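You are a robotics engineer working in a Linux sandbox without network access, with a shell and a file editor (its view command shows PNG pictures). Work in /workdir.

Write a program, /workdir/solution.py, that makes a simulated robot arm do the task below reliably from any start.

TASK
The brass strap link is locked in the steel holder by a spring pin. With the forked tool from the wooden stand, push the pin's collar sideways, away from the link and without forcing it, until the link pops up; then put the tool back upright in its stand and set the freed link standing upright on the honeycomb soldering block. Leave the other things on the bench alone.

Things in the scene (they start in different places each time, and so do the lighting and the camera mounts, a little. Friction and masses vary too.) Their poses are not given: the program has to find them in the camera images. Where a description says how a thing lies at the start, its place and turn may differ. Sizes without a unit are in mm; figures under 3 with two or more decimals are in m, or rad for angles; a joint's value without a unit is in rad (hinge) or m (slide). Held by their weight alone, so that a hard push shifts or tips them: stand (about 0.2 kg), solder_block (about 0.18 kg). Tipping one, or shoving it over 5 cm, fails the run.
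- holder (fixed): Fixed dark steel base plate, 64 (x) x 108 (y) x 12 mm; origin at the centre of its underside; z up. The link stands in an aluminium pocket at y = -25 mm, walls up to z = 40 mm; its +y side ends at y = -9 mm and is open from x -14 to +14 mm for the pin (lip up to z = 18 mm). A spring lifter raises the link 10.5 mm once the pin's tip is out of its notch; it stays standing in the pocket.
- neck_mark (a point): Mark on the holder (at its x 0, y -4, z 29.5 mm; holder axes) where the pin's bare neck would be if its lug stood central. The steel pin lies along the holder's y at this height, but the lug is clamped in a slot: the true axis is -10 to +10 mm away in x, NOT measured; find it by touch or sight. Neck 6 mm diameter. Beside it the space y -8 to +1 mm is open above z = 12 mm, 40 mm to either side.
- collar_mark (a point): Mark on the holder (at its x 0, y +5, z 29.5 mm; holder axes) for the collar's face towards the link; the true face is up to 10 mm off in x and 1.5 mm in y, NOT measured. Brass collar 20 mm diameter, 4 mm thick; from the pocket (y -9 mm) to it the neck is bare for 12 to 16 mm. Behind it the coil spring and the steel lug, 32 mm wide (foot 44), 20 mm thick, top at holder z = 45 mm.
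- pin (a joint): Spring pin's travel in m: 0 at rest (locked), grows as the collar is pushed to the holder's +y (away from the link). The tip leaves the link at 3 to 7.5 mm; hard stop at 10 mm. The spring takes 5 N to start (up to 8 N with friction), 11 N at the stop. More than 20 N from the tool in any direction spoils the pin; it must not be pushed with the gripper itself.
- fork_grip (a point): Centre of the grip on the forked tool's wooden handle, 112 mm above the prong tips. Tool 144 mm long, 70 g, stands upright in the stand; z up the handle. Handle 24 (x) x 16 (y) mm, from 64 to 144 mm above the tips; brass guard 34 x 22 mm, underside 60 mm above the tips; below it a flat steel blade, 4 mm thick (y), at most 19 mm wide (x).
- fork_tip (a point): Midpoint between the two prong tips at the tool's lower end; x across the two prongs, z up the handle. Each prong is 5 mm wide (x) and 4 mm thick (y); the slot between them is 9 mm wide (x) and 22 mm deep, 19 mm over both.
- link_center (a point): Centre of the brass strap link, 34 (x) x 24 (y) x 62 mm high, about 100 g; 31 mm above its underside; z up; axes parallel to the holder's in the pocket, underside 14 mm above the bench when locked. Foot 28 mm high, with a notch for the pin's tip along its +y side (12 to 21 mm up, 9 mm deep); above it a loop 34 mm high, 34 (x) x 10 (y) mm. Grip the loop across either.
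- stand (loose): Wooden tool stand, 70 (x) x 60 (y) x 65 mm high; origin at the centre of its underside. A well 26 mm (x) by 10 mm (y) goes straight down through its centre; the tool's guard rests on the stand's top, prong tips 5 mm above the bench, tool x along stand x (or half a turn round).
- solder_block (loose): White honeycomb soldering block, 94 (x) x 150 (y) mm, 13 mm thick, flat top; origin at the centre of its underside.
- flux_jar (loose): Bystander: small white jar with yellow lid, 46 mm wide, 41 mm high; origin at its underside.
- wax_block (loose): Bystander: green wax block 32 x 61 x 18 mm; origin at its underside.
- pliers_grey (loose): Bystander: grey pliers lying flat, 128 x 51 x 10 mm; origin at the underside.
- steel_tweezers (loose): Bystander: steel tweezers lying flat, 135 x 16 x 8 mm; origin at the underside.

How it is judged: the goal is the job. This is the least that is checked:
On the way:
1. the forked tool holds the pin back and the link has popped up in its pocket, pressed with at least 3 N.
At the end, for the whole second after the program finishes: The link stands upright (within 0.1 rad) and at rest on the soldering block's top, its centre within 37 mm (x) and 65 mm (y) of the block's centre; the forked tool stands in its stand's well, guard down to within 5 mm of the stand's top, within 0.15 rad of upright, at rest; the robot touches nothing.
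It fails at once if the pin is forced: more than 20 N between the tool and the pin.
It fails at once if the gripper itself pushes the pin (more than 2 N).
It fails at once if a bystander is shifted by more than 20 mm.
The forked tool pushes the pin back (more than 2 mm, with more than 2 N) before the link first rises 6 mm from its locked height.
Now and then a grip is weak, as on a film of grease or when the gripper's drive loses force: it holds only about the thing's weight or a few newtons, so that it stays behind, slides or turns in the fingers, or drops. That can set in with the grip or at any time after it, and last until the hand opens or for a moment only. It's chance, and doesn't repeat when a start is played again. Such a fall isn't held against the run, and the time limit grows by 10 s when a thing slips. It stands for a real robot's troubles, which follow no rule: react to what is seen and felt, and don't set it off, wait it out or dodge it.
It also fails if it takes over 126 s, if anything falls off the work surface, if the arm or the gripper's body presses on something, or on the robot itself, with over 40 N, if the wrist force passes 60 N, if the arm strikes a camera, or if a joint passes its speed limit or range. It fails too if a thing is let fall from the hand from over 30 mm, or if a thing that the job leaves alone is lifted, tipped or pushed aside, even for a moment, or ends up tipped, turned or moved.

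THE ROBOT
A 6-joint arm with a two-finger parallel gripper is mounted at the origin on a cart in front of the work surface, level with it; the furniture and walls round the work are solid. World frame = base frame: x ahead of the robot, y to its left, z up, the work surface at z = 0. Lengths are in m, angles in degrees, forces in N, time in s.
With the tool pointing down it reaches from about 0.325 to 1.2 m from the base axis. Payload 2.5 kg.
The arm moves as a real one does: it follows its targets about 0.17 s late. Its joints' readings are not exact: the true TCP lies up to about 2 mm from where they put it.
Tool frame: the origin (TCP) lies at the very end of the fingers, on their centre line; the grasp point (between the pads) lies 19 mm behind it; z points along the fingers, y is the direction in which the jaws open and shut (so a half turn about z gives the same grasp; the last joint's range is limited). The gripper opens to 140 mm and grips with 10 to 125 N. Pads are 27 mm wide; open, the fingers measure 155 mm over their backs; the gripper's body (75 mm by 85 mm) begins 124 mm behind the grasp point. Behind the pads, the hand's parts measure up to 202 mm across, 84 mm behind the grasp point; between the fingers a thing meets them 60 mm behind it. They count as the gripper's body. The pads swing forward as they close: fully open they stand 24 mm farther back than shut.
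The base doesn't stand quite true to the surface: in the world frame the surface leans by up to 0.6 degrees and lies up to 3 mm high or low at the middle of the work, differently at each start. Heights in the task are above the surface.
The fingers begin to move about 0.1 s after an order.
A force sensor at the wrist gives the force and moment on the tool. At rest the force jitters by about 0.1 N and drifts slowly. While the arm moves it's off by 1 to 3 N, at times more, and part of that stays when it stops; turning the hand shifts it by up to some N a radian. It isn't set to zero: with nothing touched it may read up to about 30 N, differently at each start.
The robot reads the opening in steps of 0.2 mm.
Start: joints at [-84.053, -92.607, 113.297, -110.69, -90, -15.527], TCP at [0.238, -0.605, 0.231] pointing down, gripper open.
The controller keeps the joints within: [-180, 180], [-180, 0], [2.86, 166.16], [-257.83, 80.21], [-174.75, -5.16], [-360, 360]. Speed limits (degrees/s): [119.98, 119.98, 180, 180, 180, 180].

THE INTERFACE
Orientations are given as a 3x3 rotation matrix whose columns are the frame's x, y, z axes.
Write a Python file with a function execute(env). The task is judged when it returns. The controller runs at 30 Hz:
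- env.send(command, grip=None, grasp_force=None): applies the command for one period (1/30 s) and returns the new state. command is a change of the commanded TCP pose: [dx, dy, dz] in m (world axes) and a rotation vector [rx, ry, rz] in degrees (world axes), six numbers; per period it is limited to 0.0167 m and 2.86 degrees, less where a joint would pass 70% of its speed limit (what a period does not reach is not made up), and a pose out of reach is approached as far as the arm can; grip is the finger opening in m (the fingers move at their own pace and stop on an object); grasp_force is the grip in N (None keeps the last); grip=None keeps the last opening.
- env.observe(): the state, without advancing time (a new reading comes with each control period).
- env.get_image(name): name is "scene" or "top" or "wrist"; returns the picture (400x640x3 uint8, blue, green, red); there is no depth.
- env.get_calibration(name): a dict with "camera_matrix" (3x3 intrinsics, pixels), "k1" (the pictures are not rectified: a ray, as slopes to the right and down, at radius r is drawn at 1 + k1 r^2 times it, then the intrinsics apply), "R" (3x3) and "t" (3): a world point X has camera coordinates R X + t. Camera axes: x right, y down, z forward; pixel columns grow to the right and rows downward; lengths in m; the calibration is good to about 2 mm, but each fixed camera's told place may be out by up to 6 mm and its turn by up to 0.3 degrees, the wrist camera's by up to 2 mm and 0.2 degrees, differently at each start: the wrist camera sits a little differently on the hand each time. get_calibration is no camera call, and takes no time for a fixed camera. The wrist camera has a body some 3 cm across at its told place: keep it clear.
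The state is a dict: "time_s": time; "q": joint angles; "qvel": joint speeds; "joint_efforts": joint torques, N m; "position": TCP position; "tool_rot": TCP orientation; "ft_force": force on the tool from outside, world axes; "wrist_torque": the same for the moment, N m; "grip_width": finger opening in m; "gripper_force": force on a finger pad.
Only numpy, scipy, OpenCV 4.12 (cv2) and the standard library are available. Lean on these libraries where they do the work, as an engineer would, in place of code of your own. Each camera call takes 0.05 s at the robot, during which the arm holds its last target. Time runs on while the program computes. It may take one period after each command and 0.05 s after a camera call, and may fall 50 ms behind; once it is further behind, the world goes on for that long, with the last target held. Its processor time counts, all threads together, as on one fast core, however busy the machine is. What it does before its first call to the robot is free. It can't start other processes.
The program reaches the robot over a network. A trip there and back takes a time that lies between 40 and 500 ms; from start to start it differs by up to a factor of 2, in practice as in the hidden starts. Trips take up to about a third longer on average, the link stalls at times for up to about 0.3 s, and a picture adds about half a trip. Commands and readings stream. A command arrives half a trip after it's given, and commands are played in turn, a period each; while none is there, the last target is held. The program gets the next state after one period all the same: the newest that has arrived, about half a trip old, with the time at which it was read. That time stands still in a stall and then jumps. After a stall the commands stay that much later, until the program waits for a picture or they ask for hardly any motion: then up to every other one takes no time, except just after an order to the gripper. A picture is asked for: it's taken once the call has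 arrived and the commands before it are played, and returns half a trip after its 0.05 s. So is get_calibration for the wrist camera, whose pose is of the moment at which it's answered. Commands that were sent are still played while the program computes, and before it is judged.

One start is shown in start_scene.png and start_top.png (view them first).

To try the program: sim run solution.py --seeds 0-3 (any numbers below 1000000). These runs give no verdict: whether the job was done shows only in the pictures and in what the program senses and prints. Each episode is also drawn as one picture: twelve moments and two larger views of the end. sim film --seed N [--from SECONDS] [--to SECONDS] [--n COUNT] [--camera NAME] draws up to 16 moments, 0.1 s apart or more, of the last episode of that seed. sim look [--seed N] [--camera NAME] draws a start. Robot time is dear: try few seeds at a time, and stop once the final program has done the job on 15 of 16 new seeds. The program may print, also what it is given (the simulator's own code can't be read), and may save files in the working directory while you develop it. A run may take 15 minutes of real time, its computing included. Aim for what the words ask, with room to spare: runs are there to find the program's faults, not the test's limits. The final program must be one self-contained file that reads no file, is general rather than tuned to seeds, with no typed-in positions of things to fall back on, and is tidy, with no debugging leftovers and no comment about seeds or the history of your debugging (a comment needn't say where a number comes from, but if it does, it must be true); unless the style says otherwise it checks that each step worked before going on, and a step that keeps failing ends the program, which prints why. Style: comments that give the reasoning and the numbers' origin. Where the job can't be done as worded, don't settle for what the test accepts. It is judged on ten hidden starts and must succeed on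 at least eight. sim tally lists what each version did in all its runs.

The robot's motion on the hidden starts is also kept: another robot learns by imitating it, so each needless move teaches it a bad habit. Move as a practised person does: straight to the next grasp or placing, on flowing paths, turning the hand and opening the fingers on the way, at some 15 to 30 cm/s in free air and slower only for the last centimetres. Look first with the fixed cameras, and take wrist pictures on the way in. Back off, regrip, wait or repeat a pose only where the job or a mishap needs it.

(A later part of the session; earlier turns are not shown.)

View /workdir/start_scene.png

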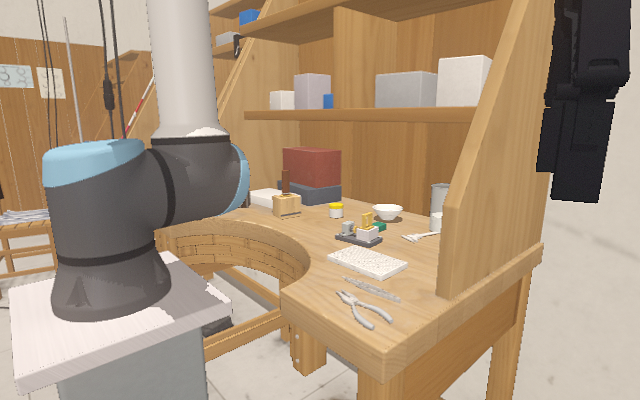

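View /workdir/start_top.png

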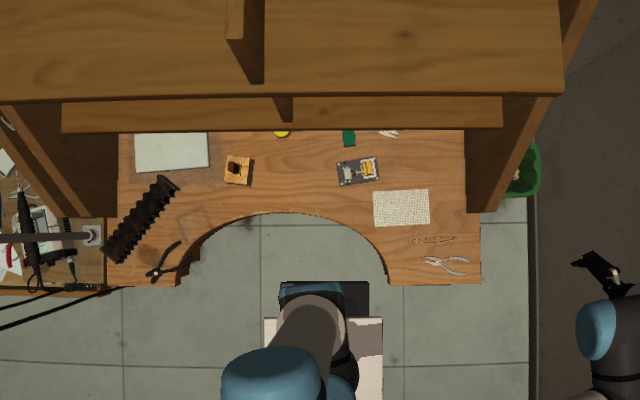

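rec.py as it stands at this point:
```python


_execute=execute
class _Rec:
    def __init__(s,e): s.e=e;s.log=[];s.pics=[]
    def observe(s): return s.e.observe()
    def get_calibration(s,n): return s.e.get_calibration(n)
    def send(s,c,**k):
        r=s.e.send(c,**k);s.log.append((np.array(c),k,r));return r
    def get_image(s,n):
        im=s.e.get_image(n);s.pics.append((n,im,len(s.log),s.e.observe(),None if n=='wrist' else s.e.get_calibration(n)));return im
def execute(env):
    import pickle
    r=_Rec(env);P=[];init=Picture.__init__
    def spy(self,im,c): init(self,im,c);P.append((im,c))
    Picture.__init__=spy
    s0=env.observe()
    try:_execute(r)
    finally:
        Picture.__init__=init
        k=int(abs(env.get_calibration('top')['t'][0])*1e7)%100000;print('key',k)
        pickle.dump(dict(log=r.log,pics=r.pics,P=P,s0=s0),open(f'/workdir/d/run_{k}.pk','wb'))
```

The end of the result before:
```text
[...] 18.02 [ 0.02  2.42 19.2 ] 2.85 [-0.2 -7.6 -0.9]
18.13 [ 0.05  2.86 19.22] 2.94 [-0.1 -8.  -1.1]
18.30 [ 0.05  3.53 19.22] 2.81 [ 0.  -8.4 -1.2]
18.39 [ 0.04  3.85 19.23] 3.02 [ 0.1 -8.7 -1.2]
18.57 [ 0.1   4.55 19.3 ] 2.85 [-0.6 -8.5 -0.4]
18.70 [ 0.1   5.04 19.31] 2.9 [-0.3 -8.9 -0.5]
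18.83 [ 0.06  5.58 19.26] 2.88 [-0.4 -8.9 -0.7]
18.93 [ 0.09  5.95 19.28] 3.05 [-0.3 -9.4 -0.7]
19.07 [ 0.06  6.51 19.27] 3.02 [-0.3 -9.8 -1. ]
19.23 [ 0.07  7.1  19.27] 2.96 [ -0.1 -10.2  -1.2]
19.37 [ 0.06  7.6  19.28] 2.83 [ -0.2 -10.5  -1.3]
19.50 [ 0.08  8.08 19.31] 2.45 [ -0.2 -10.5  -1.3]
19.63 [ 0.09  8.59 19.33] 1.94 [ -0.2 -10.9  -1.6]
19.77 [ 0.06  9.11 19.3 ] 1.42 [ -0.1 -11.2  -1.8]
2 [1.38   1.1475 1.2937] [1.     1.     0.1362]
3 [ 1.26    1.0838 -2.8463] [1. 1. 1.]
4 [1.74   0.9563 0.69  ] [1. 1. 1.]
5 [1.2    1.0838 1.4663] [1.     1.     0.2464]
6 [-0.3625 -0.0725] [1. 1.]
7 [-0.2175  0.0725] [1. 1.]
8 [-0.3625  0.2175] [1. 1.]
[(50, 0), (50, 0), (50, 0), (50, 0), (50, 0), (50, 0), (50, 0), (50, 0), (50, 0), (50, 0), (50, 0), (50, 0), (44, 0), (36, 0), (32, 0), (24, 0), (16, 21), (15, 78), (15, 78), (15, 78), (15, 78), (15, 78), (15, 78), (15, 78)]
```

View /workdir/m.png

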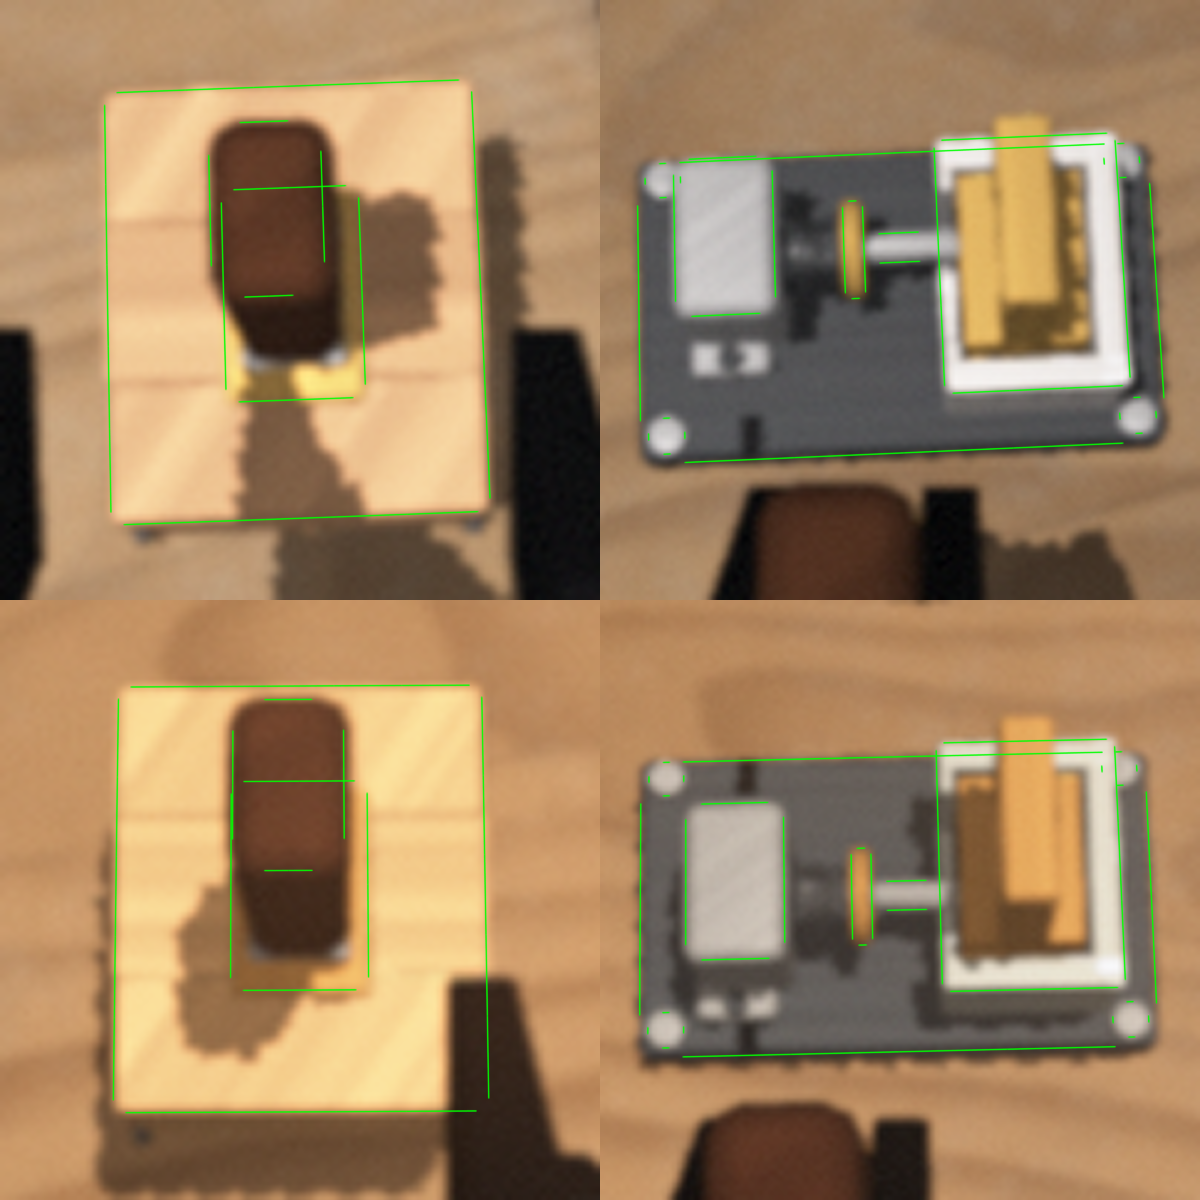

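```bash
cd /workdir; cat > solution.py <<'E'
"""Free the strap link with the forked tool and stand it on the soldering block.

The top camera finds the things to about a centimetre. On the way in to each, one wrist picture
fixes its pose by fitting a model of its edges. The fork is measured in the hand by the same
camera that sees the pin, so most of the camera's and the joints' errors cancel; the slot leaves
only 1.5 mm either side of the neck.

The hand grips across the things' y, so the push on the collar goes squarely into a pad and does
not rely on friction. It leans back towards the robot, which keeps the wrist clear of the shelves
and of the bench's side panel and puts the camera nearly straight above the fingertips.

Lengths are in mm, angles in degrees, speeds in mm/s; metres appear only at the robot's interface.
Sizes come from the task unless they are marked as measured.
"""
import cv2
import numpy as np
from scipy.optimize import least_squares
from scipy.spatial.transform import Rotation

DT = 1 / 30
ATTEMPTS = 4

LEAN = 25              # at 22 the camera would be right above the grasp point
PAD_DEPTH = 19         # grasp point behind the TCP
OPENING = 50           # room for the top camera's error on either side of the 16 mm handle
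FIRM = 80              # N; the push levers about 1.1 N m into the pads
GENTLE = 20            # N; a thing that lands early then slides in the fingers instead of jamming
FAST, BRISK = 270, 170
TOUCH = 2.5            # the arm is stiff (measured: 18 N/mm) and takes up to 0.5 s to stop

# Furniture, triangulated from the two fixed cameras. The side panel stands at y = -390 from
# x = 428 on, so the hand comes in round its front edge.
GATE = np.array([330.0, -330.0, 240.0])
SHELF_X, SHELF_Z = 603, (298, 330)
BENCH = ((330, 660), (-410, 420))

FORK_GRIP = 100        # above the tips: a short lever, with the leaning pads 13 mm off the guard
FORK_CARRY = 103       # tips' height in transit; the popped link's top is at 86.5
TIP_DEPTH = 19         # tips' height in the holder: all of the collar covered, 7 above the plate
NECK_Z = 29.5
LINK_LOCKED, LINK_RISE = 14, 10.5
LINK_GRIP = np.array([-2.0, 0.0, 55.0])  # from its underside: leaning pads end 4 above the foot
BLOCK_TOP = 13


class Failure(Exception):
    """The job cannot go on; the message says why."""


class Mishap(Exception):
    """A step went wrong in a way that a fresh grip may cure."""


def vec(x, y, z):
    return np.array([x, y, z], float)


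def up(z):
    return vec(0, 0, z)


def turn(axis, degrees):
    return Rotation.from_euler(axis, degrees, degrees=True).as_matrix()


def heading(start, end):
    """Level unit vector from one point towards another."""
    level = (end - start) * [1, 1, 0]
    return level / max(np.linalg.norm(level), 1e-6)


class Pose:
    """A frame: calling it takes a point from the frame to the world."""

    def __init__(self, origin, axes):
        self.origin, self.axes = np.array(origin, float), axes

    @classmethod
    def level(cls, values):
        """From x, y, z and yaw."""
        return cls(values[:3], turn("z", values[3]))

    def __call__(self, x, y, z):
        return self.origin + self.axes @ vec(x, y, z)

    def __mul__(self, inner):
        return Pose(self(*inner.origin), self.axes @ inner.axes)

    def local(self, point):
        return (point - self.origin) @ self.axes


# ---------------------------------------------------------------------------------- pictures

class Picture:
    """An image with the camera's calibration and pose."""

    def __init__(self, image, calibration, camera):
        self.image = image.astype(np.float32)
        self.K, self.k1 = np.array(calibration["camera_matrix"]), calibration["k1"]
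        self.camera = camera

    def project(self, points):
        local = self.camera.local(points)
        slopes = local[..., :2] / local[..., 2:]
        slopes = slopes * (1 + self.k1 * (slopes ** 2).sum(-1, keepdims=True))
        return slopes * self.K.diagonal()[:2] + self.K[:2, 2]

    def sample(self, pixels):
        return cv2.remap(self.image, pixels.astype(np.float32), None, cv2.INTER_LINEAR,
                         borderMode=cv2.BORDER_REPLICATE)

    def tones(self, grid):
        """Maps of brightness, warmth (red over blue) and redness (red over green).

        All are logarithms, so a shadow shifts the first and hardly touches the others."""
        blue, green, red = cv2.split(np.log(self.sample(self.project(grid)) + 6))
        return (red + green) / 2, red - blue, red - green


def camera_pose(calibration):
    axes = np.array(calibration["R"]).T
    return Pose(-1000 * axes @ np.array(calibration["t"]), axes)


def fixed_picture(env, name):
    calibration = env.get_calibration(name)
    return Picture(env.get_image(name), calibration, camera_pose(calibration))


# ------------------------------------------------------------- first look, from the top camera

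CELL = 2.5  # about one pixel of the top camera on the bench
# Flat sketches: rectangles (x, y, width, depth), then rough tones relative to the bench.
HOLDER_SKETCH = [(0, 0, 64, 108, -0.7, -0.8), (0, -25, 48, 36, 0.4, -0.8),
                 (0, -25, 34, 24, 0.3, 0.4), (0, 33, 30, 20, 0.1, -0.8)]
BLOCK_SKETCH = [(0, 0, 94, 150, 0.35, -0.7, 1)]
STAND_SKETCH = [(0, 0, 70, 60, 0.3, 0), (0, 0, 26, 20, -0.5, 0.15)]


def bench_grid(z):
    x, y = np.meshgrid(*(np.arange(*span, CELL) for span in BENCH), indexing="ij")
    return np.dstack([x, y, np.full_like(x, z)])


def match(name, maps, rectangles, bonus=0):
    """The x, y, z and yaw at which a sketch correlates best with maps of the bench."""
    # One window size for all yaws, or their scores would not compare.
    half = np.ceil((np.abs(turn("z", 20)[:2, :2]) @ rectangles[0][2:4] / 2 + 3) / CELL).astype(int)
    window = np.dstack(np.mgrid[-half[0]:half[0] + 1, -half[1]:half[1] + 1]) * CELL
    maps = [np.pad(tone, half[:, None], "edge") for tone in maps]
    found = []
    for yaw in range(-40, 41, 4):
        cells = window @ turn("z", yaw)[:2, :2]
        sketch = np.zeros(window.shape[:2] + (len(maps),), np.float32)
        for x, y, width, depth, *tones in rectangles:
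            inside = ([width / 2, depth / 2] - np.abs(cells - [x, y])) / CELL
            sketch += np.clip(inside + 0.5, 0, 1).prod(-1)[..., None] * (tones - sketch)
        score = bonus + np.mean([cv2.matchTemplate(tone, layer, cv2.TM_CCOEFF_NORMED)
                                 for tone, layer in zip(maps, cv2.split(sketch))], axis=0)
        found.append((score.max(), score.argmax(), yaw))
    score, cell, yaw = max(found)
    if score < 0.45:  # true matches measured 0.65 and more
        raise Failure(f"the top camera does not show the {name}")
    return np.r_[bench_grid(0).reshape(-1, 3)[cell], yaw]


def survey(top):
    """Rough x, y, z and yaw of the holder, the block and the stand."""
    bright, warm, _ = top.tones(bench_grid(20))
    holder = match("holder", [bright, warm], HOLDER_SKETCH)

    # The honeycomb's speckle tells the block from the floor and from other white things.
    bright, warm, _ = top.tones(bench_grid(BLOCK_TOP))
    speckle = cv2.medianBlur(np.minimum(np.abs(bright - cv2.blur(bright, (3, 3))), 0.02), 5)
    block = match("soldering block", [bright, warm, speckle], BLOCK_SKETCH)

    # The stand is wood on wood, but the dark red handle above it is distinctive.
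    bright, _, red = top.tones(bench_grid(135))
    handle = np.clip(red - np.median(red), 0, 0.3) * np.clip(np.median(bright) - bright, 0, 1)
    bright, _, red = top.tones(bench_grid(65))
    stand = match("stand", [bright, red], STAND_SKETCH, 4 * cv2.GaussianBlur(handle, (0, 0), 2))
    return holder, block, stand


# ------------------------------------------------------------------------------ edge models

# An edge is (start, end, colour). The thing lies to its left as the camera sees it, and has more
# of the colour (weights on blue, green, red) than what lies to the right.
BRIGHT, DARK, RED = (0.33, 0.33, 0.33), (-0.5, -0.5, 0), (0, 0, 1)
STEEL, GREY, BRASS = (1, 0, 0), (1.3, 0, -1), (-1.2, 0.7, 0.3)


def line(start, end, colour, pieces=1):
    ends = np.linspace(start, end, pieces + 1)
    return np.array([(a, b, colour) for a, b in zip(ends, ends[1:])])


def rectangle(centre, width, depth, colour, corner, pieces, sides="FLBR"):
    """A level rectangle's front (+x), left (+y), back and right sides, without the corners."""
    edges = []
    for side in sides:
        quarter = "FLBR".index(side)
        out, along = (depth / 2, width / 2) if quarter % 2 else (width / 2, depth / 2)
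        frame = Pose(centre, turn("z", 90 * quarter))
        edges.append(line(frame(out, corner - along, 0), frame(out, along - corner, 0),
                          colour, pieces))
    return np.vstack(edges)


def placed(edges, pose):
    edges = edges.copy()
    edges[:, :2] = edges[:, :2] @ pose.axes.T + pose.origin
    return edges


def shifted(edges, x, y, z):
    return placed(edges, Pose((x, y, z), np.eye(3)))


# The pocket's outline, the four screws and the lug's top were measured in wrist pictures.
HOLDER = np.vstack([rectangle((0, 0, 11), 64, 108, GREY, 9, 4),
                    rectangle((0, -26.6, 40), 50.2, 35.4, STEEL, 1.5, 3)]
                   + [rectangle((x, y, 15), 7.4, 7.4, STEEL, 3, 1)
                      for x in (-27, 27) for y in (-48, 48)])
PIN = np.vstack([rectangle((0, 31, 44.5), 31, 19, STEEL, 3, 2),
                 rectangle((0, 7, NECK_Z), 20, 4, BRASS, 1.2, 1),
                 rectangle((0, -2, NECK_Z), 6, 8, STEEL, 0, 3, "FB")])
STAND = rectangle((0, 0, 65), 70, 60, BRIGHT, 2, 5)
BLOCK = rectangle((0, 0, BLOCK_TOP), 94, 150, GREY, 3, 8)
# The handle's top is rounded off: its outline lies a little below its 144 mm.
HANDLE = rectangle((0, 0, 141), 24, 16, DARK, 4, 2, "FLR")
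GUARD = rectangle((0, 0, 64), 34, 22, BRASS, 3, 2, "BR")
LINK_TOP = rectangle((0, 0, 62), 33.6, 10, BRASS, 1.5, 2)  # 33.6 as measured
LINK = np.vstack([LINK_TOP, rectangle((0, 0, 28), 34, 24, BRASS, 2, 2, "LR")])


def holder_edges(values):
    """values: x, y, z, yaw, and the pin's offset in x and y."""
    return placed(np.vstack([HOLDER, shifted(PIN, *values[4:], 0)]), Pose.level(values))


def stand_edges(values):
    """values: x, y, z, yaw, and the fork's offset in the well."""
    fork = shifted(np.vstack([HANDLE, GUARD]), *values[4:], 5)
    return placed(np.vstack([STAND, fork]), Pose.level(values))


def fork_in_hand(values):
    """The fork's tips in the hand's frame. values: x, y offset, slide downwards, pitch."""
    x, y, slide, pitch = values
    return Pose((x, y, 0), turn("y", pitch)) * Pose(up(-FORK_GRIP - slide), np.eye(3))


def held_fork_edges(values):
    """What the camera sees of the fork between the black fingers, in the hand's frame."""
    # Pitched forwards, the handle's lower end sticks out behind its top.
    back = 72 if values[3] > 0.5 else 135
    return placed(np.vstack([line((12, -4, 141), (12, 4, 141), DARK, 3),
                             line((-12, 4, back), (-12, -4, back), DARK, 3),
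                             line((7, 8, 139), (-7, 8, 139), RED),
                             line((-7, -8, 139), (7, -8, 139), RED),
                             line((-17, 3, 64), (-17, -5, 64), BRASS)]), fork_in_hand(values))


def side_view_edges(rise):
    """The pocket and the link as the scene camera sees them, from -x and -y; holder's frame."""
    pocket = [line((25, -44, 12), (25, -44, 40), STEEL, 2),
              line((-24, -44, 12), (24, -44, 12), STEEL, 3),
              line((-25, -10, 12), (-25, -43, 12), STEEL, 2),
              line((-16, -37, 40), (16, -37, 40), BRASS, 3),
              line((-17, -14, 40), (-17, -36, 40), BRASS, 2)]
    link = [line((16, -20, 62), (-16, -20, 62), BRASS, 3),
            line((-6, -30, 55), (6, -30, 55), BRASS, 2),
            line((17, -30, 32), (17, -30, 60), BRASS, 3),
            line((-17, -20, 60), (-17, -20, 32), BRASS, 3)]
    return np.vstack(pocket + [shifted(np.vstack(link), 0, 0, LINK_LOCKED + rise)])


# ----------------------------------------------------------------------------- edge fitting

def drawn(picture, edges):
    """Each edge's middle, span and outward normal in the image."""
    start, end = picture.project(edges[:, 0]), picture.project(edges[:, 1])
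    span = end - start
    return (start + end) / 2, span, span[:, ::-1] * [-1, 1] / np.linalg.norm(span, axis=1)[:, None]


def search(picture, model, guesses, reach):
    """The best guess, slid over the image by up to reach pixels, and where its edges then lie."""
    shifts = np.dstack(np.mgrid[-reach:reach + 1, -reach:reach + 1]).reshape(-1, 2)
    found = []
    for guess in guesses:
        edges = model(guess)
        middle, _, out = drawn(picture, edges)
        step = (picture.sample((middle - out)[:, None] + shifts)
                - picture.sample((middle + out)[:, None] + shifts))
        # Many faint edges should outvote a few strong ones, such as a shadow's.
        score = np.sqrt(np.clip((step * edges[:, None, 2]).sum(-1), 0, 40)).mean(0)
        found.append((score.max(), guess, middle + shifts[score.argmax()], out))
    return max(found, key=lambda entry: entry[0])[1:]


def trace(picture, edges, band):
    """The steepest colour step within band pixels across each edge: place, normal, weight."""
    middle, span, out = drawn(picture, edges)
    across = np.arange(-band - 0.5, band + 0.51, 1 / 8)
    pixels = (middle[:, None, None] + across[:, None, None] * out[:, None, None]
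              + np.linspace(-0.5, 0.5, 7)[:, None] * span[:, None, None])
    colours = picture.sample(pixels.reshape(len(edges), -1, 2)).reshape(*pixels.shape[:3], 3)
    profile = cv2.GaussianBlur((colours.mean(2) * edges[:, None, 2]).sum(-1), (17, 1), 3,
                               borderType=cv2.BORDER_REPLICATE)
    step = profile[:, :-8] - profile[:, 8:]  # over one pixel
    return middle + across[4:-4][step.argmax(1), None] * out, out, np.clip(step.max(1) / 8, 0, 1)


def fit(picture, model, guesses, spread, reach):
    """A model's values, and the share of its edges that were found where it puts them.

    spread says how far each value may plausibly lie from the best of the guesses."""
    guess, seen, out = search(picture, model, np.array(guesses, float), reach)
    weight = 1

    def offsets(values):
        return ((drawn(picture, model(values))[0] - seen) * out).sum(1)

    def misfit(change):  # an edge is found to about 0.3 pixel
        return np.r_[offsets(guess + change * spread) * weight, 0.3 * change]

    change = least_squares(misfit, np.zeros(len(guess)), max_nfev=5).x
    for band in (3, 1.5):
        seen, out, weight = trace(picture, model(guess + change * spread), band)
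        change = least_squares(misfit, change, loss="cauchy", f_scale=0.4, max_nfev=15).x
    values = guess + change * spread
    return values, np.mean((np.abs(offsets(values)) < 0.8) & (weight > 0.3))


# -------------------------------------------------------------------------------------- arm

class Arm:
    """Moves the hand's frame: origin at the grasp point, level when the fingers lean by LEAN."""

    TOOL = turn("y", -LEAN) @ np.diag([1.0, -1.0, -1.0])

    def __init__(self, env):
        self.env = env
        self.lens = env.get_calibration("wrist")
        self.read(env.observe())
        self.target = self.hand
        camera = camera_pose(self.lens)
        self.mount = Pose(self.hand.local(camera.origin), self.hand.axes.T @ camera.axes)
        self.order = {}

    def read(self, state):
        tool = np.array(state["tool_rot"])
        self.hand = Pose(1000 * np.array(state["position"]) - PAD_DEPTH * tool[:, 2],
                         tool @ self.TOOL.T)
        self.force = np.array(state["ft_force"])
        self.width, self.squeeze = 1000 * state["grip_width"], state["gripper_force"]

    def step(self, pose):
        tcp = PAD_DEPTH * self.TOOL[:, 2]
        spin = Rotation.from_matrix(pose.axes @ self.target.axes.T).as_rotvec(degrees=True)
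        self.read(self.env.send(np.r_[(pose(*tcp) - self.target(*tcp)) / 1000, spin], **self.order))
        self.target, self.order = pose, {}

    def fingers(self, opening, force=None):
        """Order the gripper along with the next command."""
        self.order = {"grip": opening / 1000, "grasp_force": force}

    def hold(self, seconds, until=lambda: False):
        for _ in range(round(seconds / DT)):
            self.step(self.target)
            if until():
                return True
        return False

    def move(self, legs, axes=None, blend=0.4, until=lambda: False):
        """Run through (point, speed) legs; True if until() ended the move early.

        Smoothing over blend seconds rounds the corners and ramps the speed. The hand turns to
        axes as it travels sideways, so it stays square while it rises out of or sinks into
        something."""
        start = self.target
        spin = Rotation.from_matrix((start.axes if axes is None else axes) @ start.axes.T)
        corners = np.array([start.origin] + [point for point, _ in legs])
        spans = np.diff(corners, axis=0)
        sideways = np.r_[0, np.cumsum(np.linalg.norm(spans[:, :2], axis=1) + 1e-3)]
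        corners = np.c_[corners, sideways / sideways[-1]]
        path = [corners[0]]
        for corner, span, (_, speed) in zip(corners[1:], spans, legs):
            turning = spin.magnitude() * (corner[3] - path[-1][3])  # seconds at 1 rad/s
            seconds = max(np.linalg.norm(span) / speed, turning)
            path.extend(np.linspace(path[-1], corner, int(seconds / DT) + 2)[1:])
        window = np.hanning(round(blend / DT) + 2)[1:-1]
        path = np.pad(path, ((len(window) - 2, len(window) - 1), (0, 0)), "edge")
        for row in np.apply_along_axis(np.convolve, 0, path, window / window.sum(), "valid"):
            part = Rotation.from_rotvec(spin.as_rotvec() * row[3]).as_matrix()
            self.step(Pose(row[:3], part @ start.axes))
            if until():
                return True
        return False

    def grip(self, thickness, force):
        """Close on a thing; True if the fingers stopped at about its thickness."""
        self.fingers(0, force)
        self.hold(2, until=lambda: self.width < thickness + 1 or self.squeeze > force / 2)
        self.hold(0.1)
        return abs(self.width - thickness) < 4

    def release(self):
        """The fingers start 0.1 s after the order and the arm lags by more, so this is enough."""
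        self.fingers(OPENING)
        self.hold(0.2)

    def empty(self):
        return self.width < 4

    def set_down(self, approach, point, margin, axes=None):
        """Lower a thing until it rests, which is expected at point give or take margin.

        Returns how far above point it was felt to land, or None if nothing was felt."""
        lifts = [self.force[2]]

        def landed():
            lifts.append(self.force[2])
            creeping = self.hand.origin[2] < point[2] + margin + 1
            return lifts[-1] - np.median(lifts) > (1.5 if creeping else 6)  # speed adds noise

        legs = approach + [(point + up(margin), 90), (point - up(margin), TOUCH)]
        if not (self.move(legs, axes, until=landed) or self.hold(0.5, until=landed)):
            return None
        # The target has run ahead of the arm: take that lead back.
        height = self.hand.origin[2]
        self.move([(np.r_[self.target.origin[:2], height], FAST)], blend=2 * DT)
        return height - point[2]

    def look(self, settle=0.4):
        """A wrist picture. A thing in the hand needs no settling: it moves with the camera."""
        self.hold(settle, until=lambda: np.linalg.norm(self.hand.origin - self.target.origin) < 0.5)
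        return Picture(self.env.get_image("wrist"), self.lens, self.target * self.mount)


# -------------------------------------------------------------------------------------- job

class Job:
    def __init__(self, env):
        self.env = env
        self.arm = Arm(env)
        # x, y, z and yaw of each; the wrist camera refines them as the hand gets there.
        self.holder, self.block, self.stand = survey(fixed_picture(env, "top"))
        self.fork = np.zeros(4)  # as in fork_in_hand
        self.link_free = False

    def run(self):
        self.arm.fingers(OPENING)
        approach = [(GATE, FAST)]
        for _ in range(ATTEMPTS):
            try:
                self.take_fork(approach)
                self.push_pin()
            except Mishap as mishap:
                print(f"Starting again from the stand: {mishap}")
            self.return_fork()
            if self.link_free:
                break
            approach = []
        else:
            raise Failure("the link is still locked")
        self.move_link()

    def tips_at(self, point, axes):
        """The hand's pose that holds the fork square to axes with its tips at point."""
        fork = fork_in_hand(self.fork)
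        axes = axes @ fork.axes.T
        return Pose(point - axes @ fork.origin, axes)

    def fork_slipped(self, picture, tolerance):
        hand = self.arm.target

        def model(values):
            return placed(held_fork_edges(values), hand)

        before = self.fork
        self.fork, share = fit(picture, model, [before], (2, 2, 10, 0.01), 5)
        print("fork", self.fork.round(2), share)
        change = np.abs(self.fork - before)
        if share > 0.6 and change[0] < tolerance and change[2] < 5:
            self.fork[2:] = before[2:]
            return False
        guesses = [(*before[:2], slide, pitch) for slide in range(-10, 51, 5) for pitch in range(-21, 22, 2)]
        self.fork, share = fit(picture, model, guesses, (0.5, 1, 10, 3), 1)
        print("slipped fork", self.fork.round(2), share)
        return True

    def take_fork(self, approach):
        arm = self.arm
        stand = Pose.level(self.stand)
        arm.move(approach + [(stand(-42, 0, 196), FAST)], stand.axes, blend=0.8)
        guesses = [np.r_[self.stand + (0, 0, 0, yaw), 0, 0] for yaw in range(-20, 21, 4)]
        values, share = fit(arm.look(), stand_edges, guesses, (30, 30, 4, 10, 1.5, 1.5), 22)
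        print("stand", values.round(2), share)
        if share < 0.35:
            raise Failure("the wrist camera does not show the fork in its stand")
        self.stand = values[:4]
        stand = Pose.level(values)
        arm.move([(stand(*values[4:], 5 + FORK_GRIP), BRISK)], stand.axes)
        if not arm.grip(16, FIRM):
            raise Mishap("the fingers missed the handle")
        self.fork = np.zeros(4)
        arm.move([(stand(*values[4:], FORK_CARRY + FORK_GRIP), BRISK)])
        if self.fork_slipped(arm.look(settle=0), 1.5) or arm.empty():
            raise Mishap("the fork slipped as it was lifted")

    def push_pin(self):
        arm = self.arm
        holder = Pose.level(self.holder)
        view = holder(-82, 0, 65 + FORK_GRIP)
        arm.move([(view + 40 * heading(view, arm.target.origin) + up(FORK_CARRY - 65), FAST),
                  (view, BRISK)], holder.axes, blend=0.5, until=arm.empty)
        picture = arm.look()
        if arm.empty() or self.fork_slipped(picture, 0.6):
            raise Mishap("the fork slipped on the way to the holder")
        guesses = [np.r_[self.holder + (0, 0, 0, yaw), x, 0] for yaw in (-3, 0, 3) for x in range(-9, 10, 3)]
        values, share = fit(picture, holder_edges, guesses, (30, 30, 4, 10, 10, 2), 22)
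        print("holder", values.round(2), share)
        if share < 0.5:
            raise Failure("the wrist camera does not show the holder")
        self.holder = values[:4]
        holder = Pose.level(values)
        axes = self.tips_at(holder.origin, holder.axes).axes

        def blade(y, z):
            return self.tips_at(holder(values[4], values[5] + 3 + y, z), holder.axes).origin

        try:
            arm.move([(blade(-4, 52), BRISK), (blade(-4, 36), 60)], axes)
            rest = arm.force
            if arm.move([(blade(-4, 28), 6), (blade(-4, TIP_DEPTH), 20)], until=lambda: arm.force[2] - rest[2] > 4):
                raise Mishap("a prong met the neck")
            rest = arm.force
            felt = []
            def far_enough():
                push = (rest - arm.force) @ holder.axes[:, 1]
                if push > 3 and not felt:
                    felt.append((arm.hand.origin - blade(0, 0)) @ holder.axes[:, 1] - 0.5)
                return push > 14 or felt and (arm.target.origin - blade(felt[0], 0)) @ holder.axes[:, 1] > 11.3
            arm.move([(blade(13.5, TIP_DEPTH), 8)], until=far_enough)
            arm.hold(0.2)
            rise = search(fixed_picture(self.env, "scene"), lambda rise: placed(side_view_edges(rise), holder), np.linspace(-3.5, 14, 11), 7)[0]
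            print("push", felt, (rest - arm.force).round(1), rise)
            self.link_free = True
        finally:
            arm.move([(blade(-3, arm.target.origin[2] - blade(0, 0)[2]), 35)], blend=0.2)

    def return_fork(self):
        arm = self.arm
        stand = Pose.level(self.stand)
        above = self.tips_at(stand(0, 0, FORK_CARRY), stand.axes)
        arm.move([(np.r_[arm.target.origin[:2], above.origin[2] + 5], BRISK), (above.origin, FAST)], above.axes, until=arm.empty)
        picture = arm.look(settle=0)
        if arm.empty():
            raise Failure("fork lost")
        self.fork_slipped(picture, 0.6)
        seat = self.tips_at(stand(0, 0, 5), stand.axes)
        arm.fingers(0, GENTLE)
        print("seat", arm.set_down([(seat.origin + up(70), 100), (seat.origin + up(52), 50)], seat.origin, 8 if self.fork[2] else 2, seat.axes))
        arm.release()

    def move_link(self):
        arm = self.arm
        holder = Pose.level(self.holder)
        grasp = holder(*(LINK_GRIP + (0, -25.5 - self.fork[1], LINK_LOCKED + LINK_RISE)))
        clear = arm.target.origin + up(85)
        arm.move([(clear, FAST), (clear + 60 * heading(clear, grasp), FAST), (grasp + up(50), FAST), (grasp, 120)], holder.axes)
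        print(arm.grip(10, GENTLE))
        block = Pose.level(self.block)
        view = block(0, 0, BLOCK_TOP + 35 + LINK_GRIP[2])
        lift = grasp + up(48)
        arm.move([(grasp + up(15), 70), (lift, BRISK), (lift + 100 * heading(lift, view), FAST), (view, FAST)], until=arm.empty)
        picture = arm.look()
        if arm.empty():
            raise Failure("link lost")
        values, share = fit(picture, lambda v: placed(BLOCK, Pose.level(v)), [self.block + (0, 0, 0, yaw) for yaw in range(-6, 7, 2)], (30, 30, 4, 10), 22)
        print("block", values.round(2), share)
        held, share = fit(picture, lambda v: placed(shifted(LINK_TOP, *(v - LINK_GRIP)), arm.target), [up(-z) for z in range(0, 25, 4)], (3, 3, 10), 8)
        print("held", held.round(2), share)
        print("down", arm.set_down([], np.r_[view[:2], values[2] + BLOCK_TOP + LINK_GRIP[2]], 4))
        arm.release()
        link = arm.target(*-LINK_GRIP)
        arm.move([(arm.target(-28, 0, 60), BRISK)])
        values, share = fit(arm.look(), lambda v: placed(LINK, Pose.level(v)), [np.r_[link, self.holder[3]]], (10, 10, 1, 5), 10)
        print("final", (values - np.r_[link, self.holder[3]]).round(2), share)


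def execute(env):
    np.set_printoptions(suppress=True)
    try:
        Job(env).run()
    except Failure as failure:
        print(f"Stopped: {failure}")
E
python3 - <<'E'
s=open('rec.py').read()
s=s.replace("def spy(self,im,c): init(self,im,c);P.append((im,c))","def spy(self,im,c,cam): init(self,im,c,cam);P.append((im,c,cam.origin,cam.axes))")
open('rec.py','w').write(s)
E
cat solution.py rec.py > dev.py; sim run dev.py --seeds 20-25 | grep -v drawn
```

```text
seed 20: ran (32.89 s, 0.44 s of it while the program computed)
  peaks (forces smoothed over 0.04 s; joint_speed as a share of its limit): {'wrist_N': 13.36, 'joint_speed': 0.37}
  printed:
    stand [ 467.43 -225.43    1.27   18.06   -0.33    0.16] 0.9333333333333333
    fork [ 0.46 -0.35  3.95 -0.  ] 1.0
    fork [ 0.47 -0.62  1.41 -0.  ] 1.0
    holder [518.49 -49.16  -0.56   1.07  -1.57  -1.54] 0.8870967741935484
    push [np.float64(-0.18127377131893901)] [0.1 9.8 1.1] 10.5
    fork [ 0.48 -0.71  2.17 -0.  ] 0.8888888888888888
    seat 0.6351472419138418
    True
    block [532.94 173.82  -0.78  -6.84] 0.75
    held [-0.75 -0.62 -2.66] 0.875
    down -1.690067718505432
    final [-0.78 -0.23 -0.32  0.18] 0.75
    key 52967
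seed 21: ran (34.66 s, 0.47 s of it while the program computed)
  peaks (forces smoothed over 0.04 s; joint_speed as a share of its limit): {'wrist_N': 11.17, 'joint_speed': 0.37}
  printed:
    stand [ 541.14 -252.07    2.18    9.36    0.08   -0.08] 1.0
    fork [ 0.34 -0.15  1.9   0.  ] 0.6666666666666666
    fork [ 0.37 -0.73  1.51  0.  ] 0.8888888888888888
    holder [487.41 -65.65  -0.05 -11.25   3.25   1.34] 0.8548387096774194
    push [np.float64(-0.1759663748176012)] [1.8 8.6 1.7] 10.5
    fork [ 0.31 -0.63  2.7   0.  ] 0.8888888888888888
    seat 0.39944645686516367
    True
    block [544.09 192.    -0.96  -2.54] 0.71875
    held [-0.56 -0.59 -0.67] 0.875
    down -1.627317930100162
    final [-0.31 -0.23 -0.21  0.28] 0.9166666666666666
    key 15106
seed 22: ran (33.43 s, 0.53 s of it while the program computed)
  peaks (forces smoothed over 0.04 s; joint_speed as a share of its limit): {'wrist_N': 12.95, 'joint_speed': 0.38}
  printed:
    stand [537.6  108.99  -5.44   3.82  -0.11  -0.16] 0.9666666666666667
    fork [-0.14 -0.67 -0.11 -0.  ] 0.8888888888888888
    fork [-0.19 -0.85 -0.68  0.  ] 0.8888888888888888
    holder [523.05 -20.73  -4.7    4.81  -0.61   1.52] 0.967741935483871
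    push [np.float64(-0.1809574455668721)] [-1.3  9.4  1. ] 14.0
    fork [-0.15 -0.67  1.44 -0.  ] 0.8888888888888888
    seat 0.8839409782885355
    True
    block [ 540.42 -208.31   -2.95    7.36] 0.71875
    held [-0.84 -0.62 -1.14] 0.875
    down -1.448118385945648
    final [-0.55 -1.27 -0.1  -0.37] 0.9166666666666666
    key 57035
seed 23: ran (33.07 s, 0.48 s of it while the program computed)
  peaks (forces smoothed over 0.04 s; joint_speed as a share of its limit): {'wrist_N': 13.68, 'joint_speed': 0.36}
  printed:
    stand [ 519.94 -237.85    3.64   -8.89   -0.32   -0.17] 0.9666666666666667
    fork [ 0.31 -0.5   3.19 -0.  ] 1.0
    fork [ 0.39 -0.78  3.12 -0.  ] 0.8888888888888888
    holder [515.78 -94.16   2.18 -10.8    3.3    1.62] 0.9193548387096774
    push [np.float64(-1.0733957330367963)] [2.  9.2 2. ] 14.0
    fork [ 0.4  -0.37  3.54 -0.  ] 1.0
    seat 0.6249015091067776
    True
    block [499.01 176.86   0.87   4.27] 0.71875
    held [-0.75 -0.49 -1.3 ] 0.875
    down -0.8345478823206207
    final [-0.23 -0.09 -0.64 -0.55] 0.8333333333333334
    key 64016
seed 24: ran (32.2 s, 0.42 s of it while the program computed)
  peaks (forces smoothed over 0.04 s; joint_speed as a share of its limit): {'wrist_N': 16.09, 'joint_speed': 0.31}
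  printed:
    stand [ 502.24 -288.33   -3.07    6.83   -0.99   -0.26] 0.8666666666666667
    fork [-0.25  1.02  1.55 -0.  ] 0.7777777777777778
    fork [-0.2   0.96  1.1  -0.  ] 0.7777777777777778
    holder [566.38  -3.73  -0.53   0.43   1.32  -0.09] 0.9032258064516129
    push [np.float64(-0.8586146505012793)] [0.9 9.2 1.5] 14.0
    fork [-0.2   1.03  1.18 -0.  ] 0.7777777777777778
    seat 0.5621380177166913
    True
    block [506.79 158.96   1.18  -5.39] 0.78125
    held [-1.23  1.07 -0.87] 0.75
    down 3.108945846145687
    final [-1.37  0.97 -4.18 -0.34] 0.8333333333333334
    key 45431
seed 25: ran (31.43 s, 0.4 s of it while the program computed)
  peaks (forces smoothed over 0.04 s; joint_speed as a share of its limit): {'wrist_N': 23.63, 'joint_speed': 0.48}
  printed:
    stand [502.73 148.61  -1.86  -1.45  -0.01  -0.31] 0.9666666666666667
    fork [0.45 0.72 0.33 0.  ] 0.8888888888888888
    fork [0.45 0.96 1.83 0.  ] 0.8888888888888888
    holder [503.82 -56.44  -1.99  -3.34  -9.38  -0.74] 0.8387096774193549
    push [np.float64(-0.5338097901974438)] [1.  9.9 1.3] 12.25
    fork [0.46 1.08 2.84 0.  ] 0.7777777777777778
    seat 63.25255911592865
    True
    block [ 498.17 -282.88   -0.55   -1.25] 0.71875
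    held [-0.9   1.3  -6.46] 0.875
    down 3.289336328182003
    final [-1.7   0.9  -6.74  0.28] 0.9166666666666666
    key 85886
6 run
```

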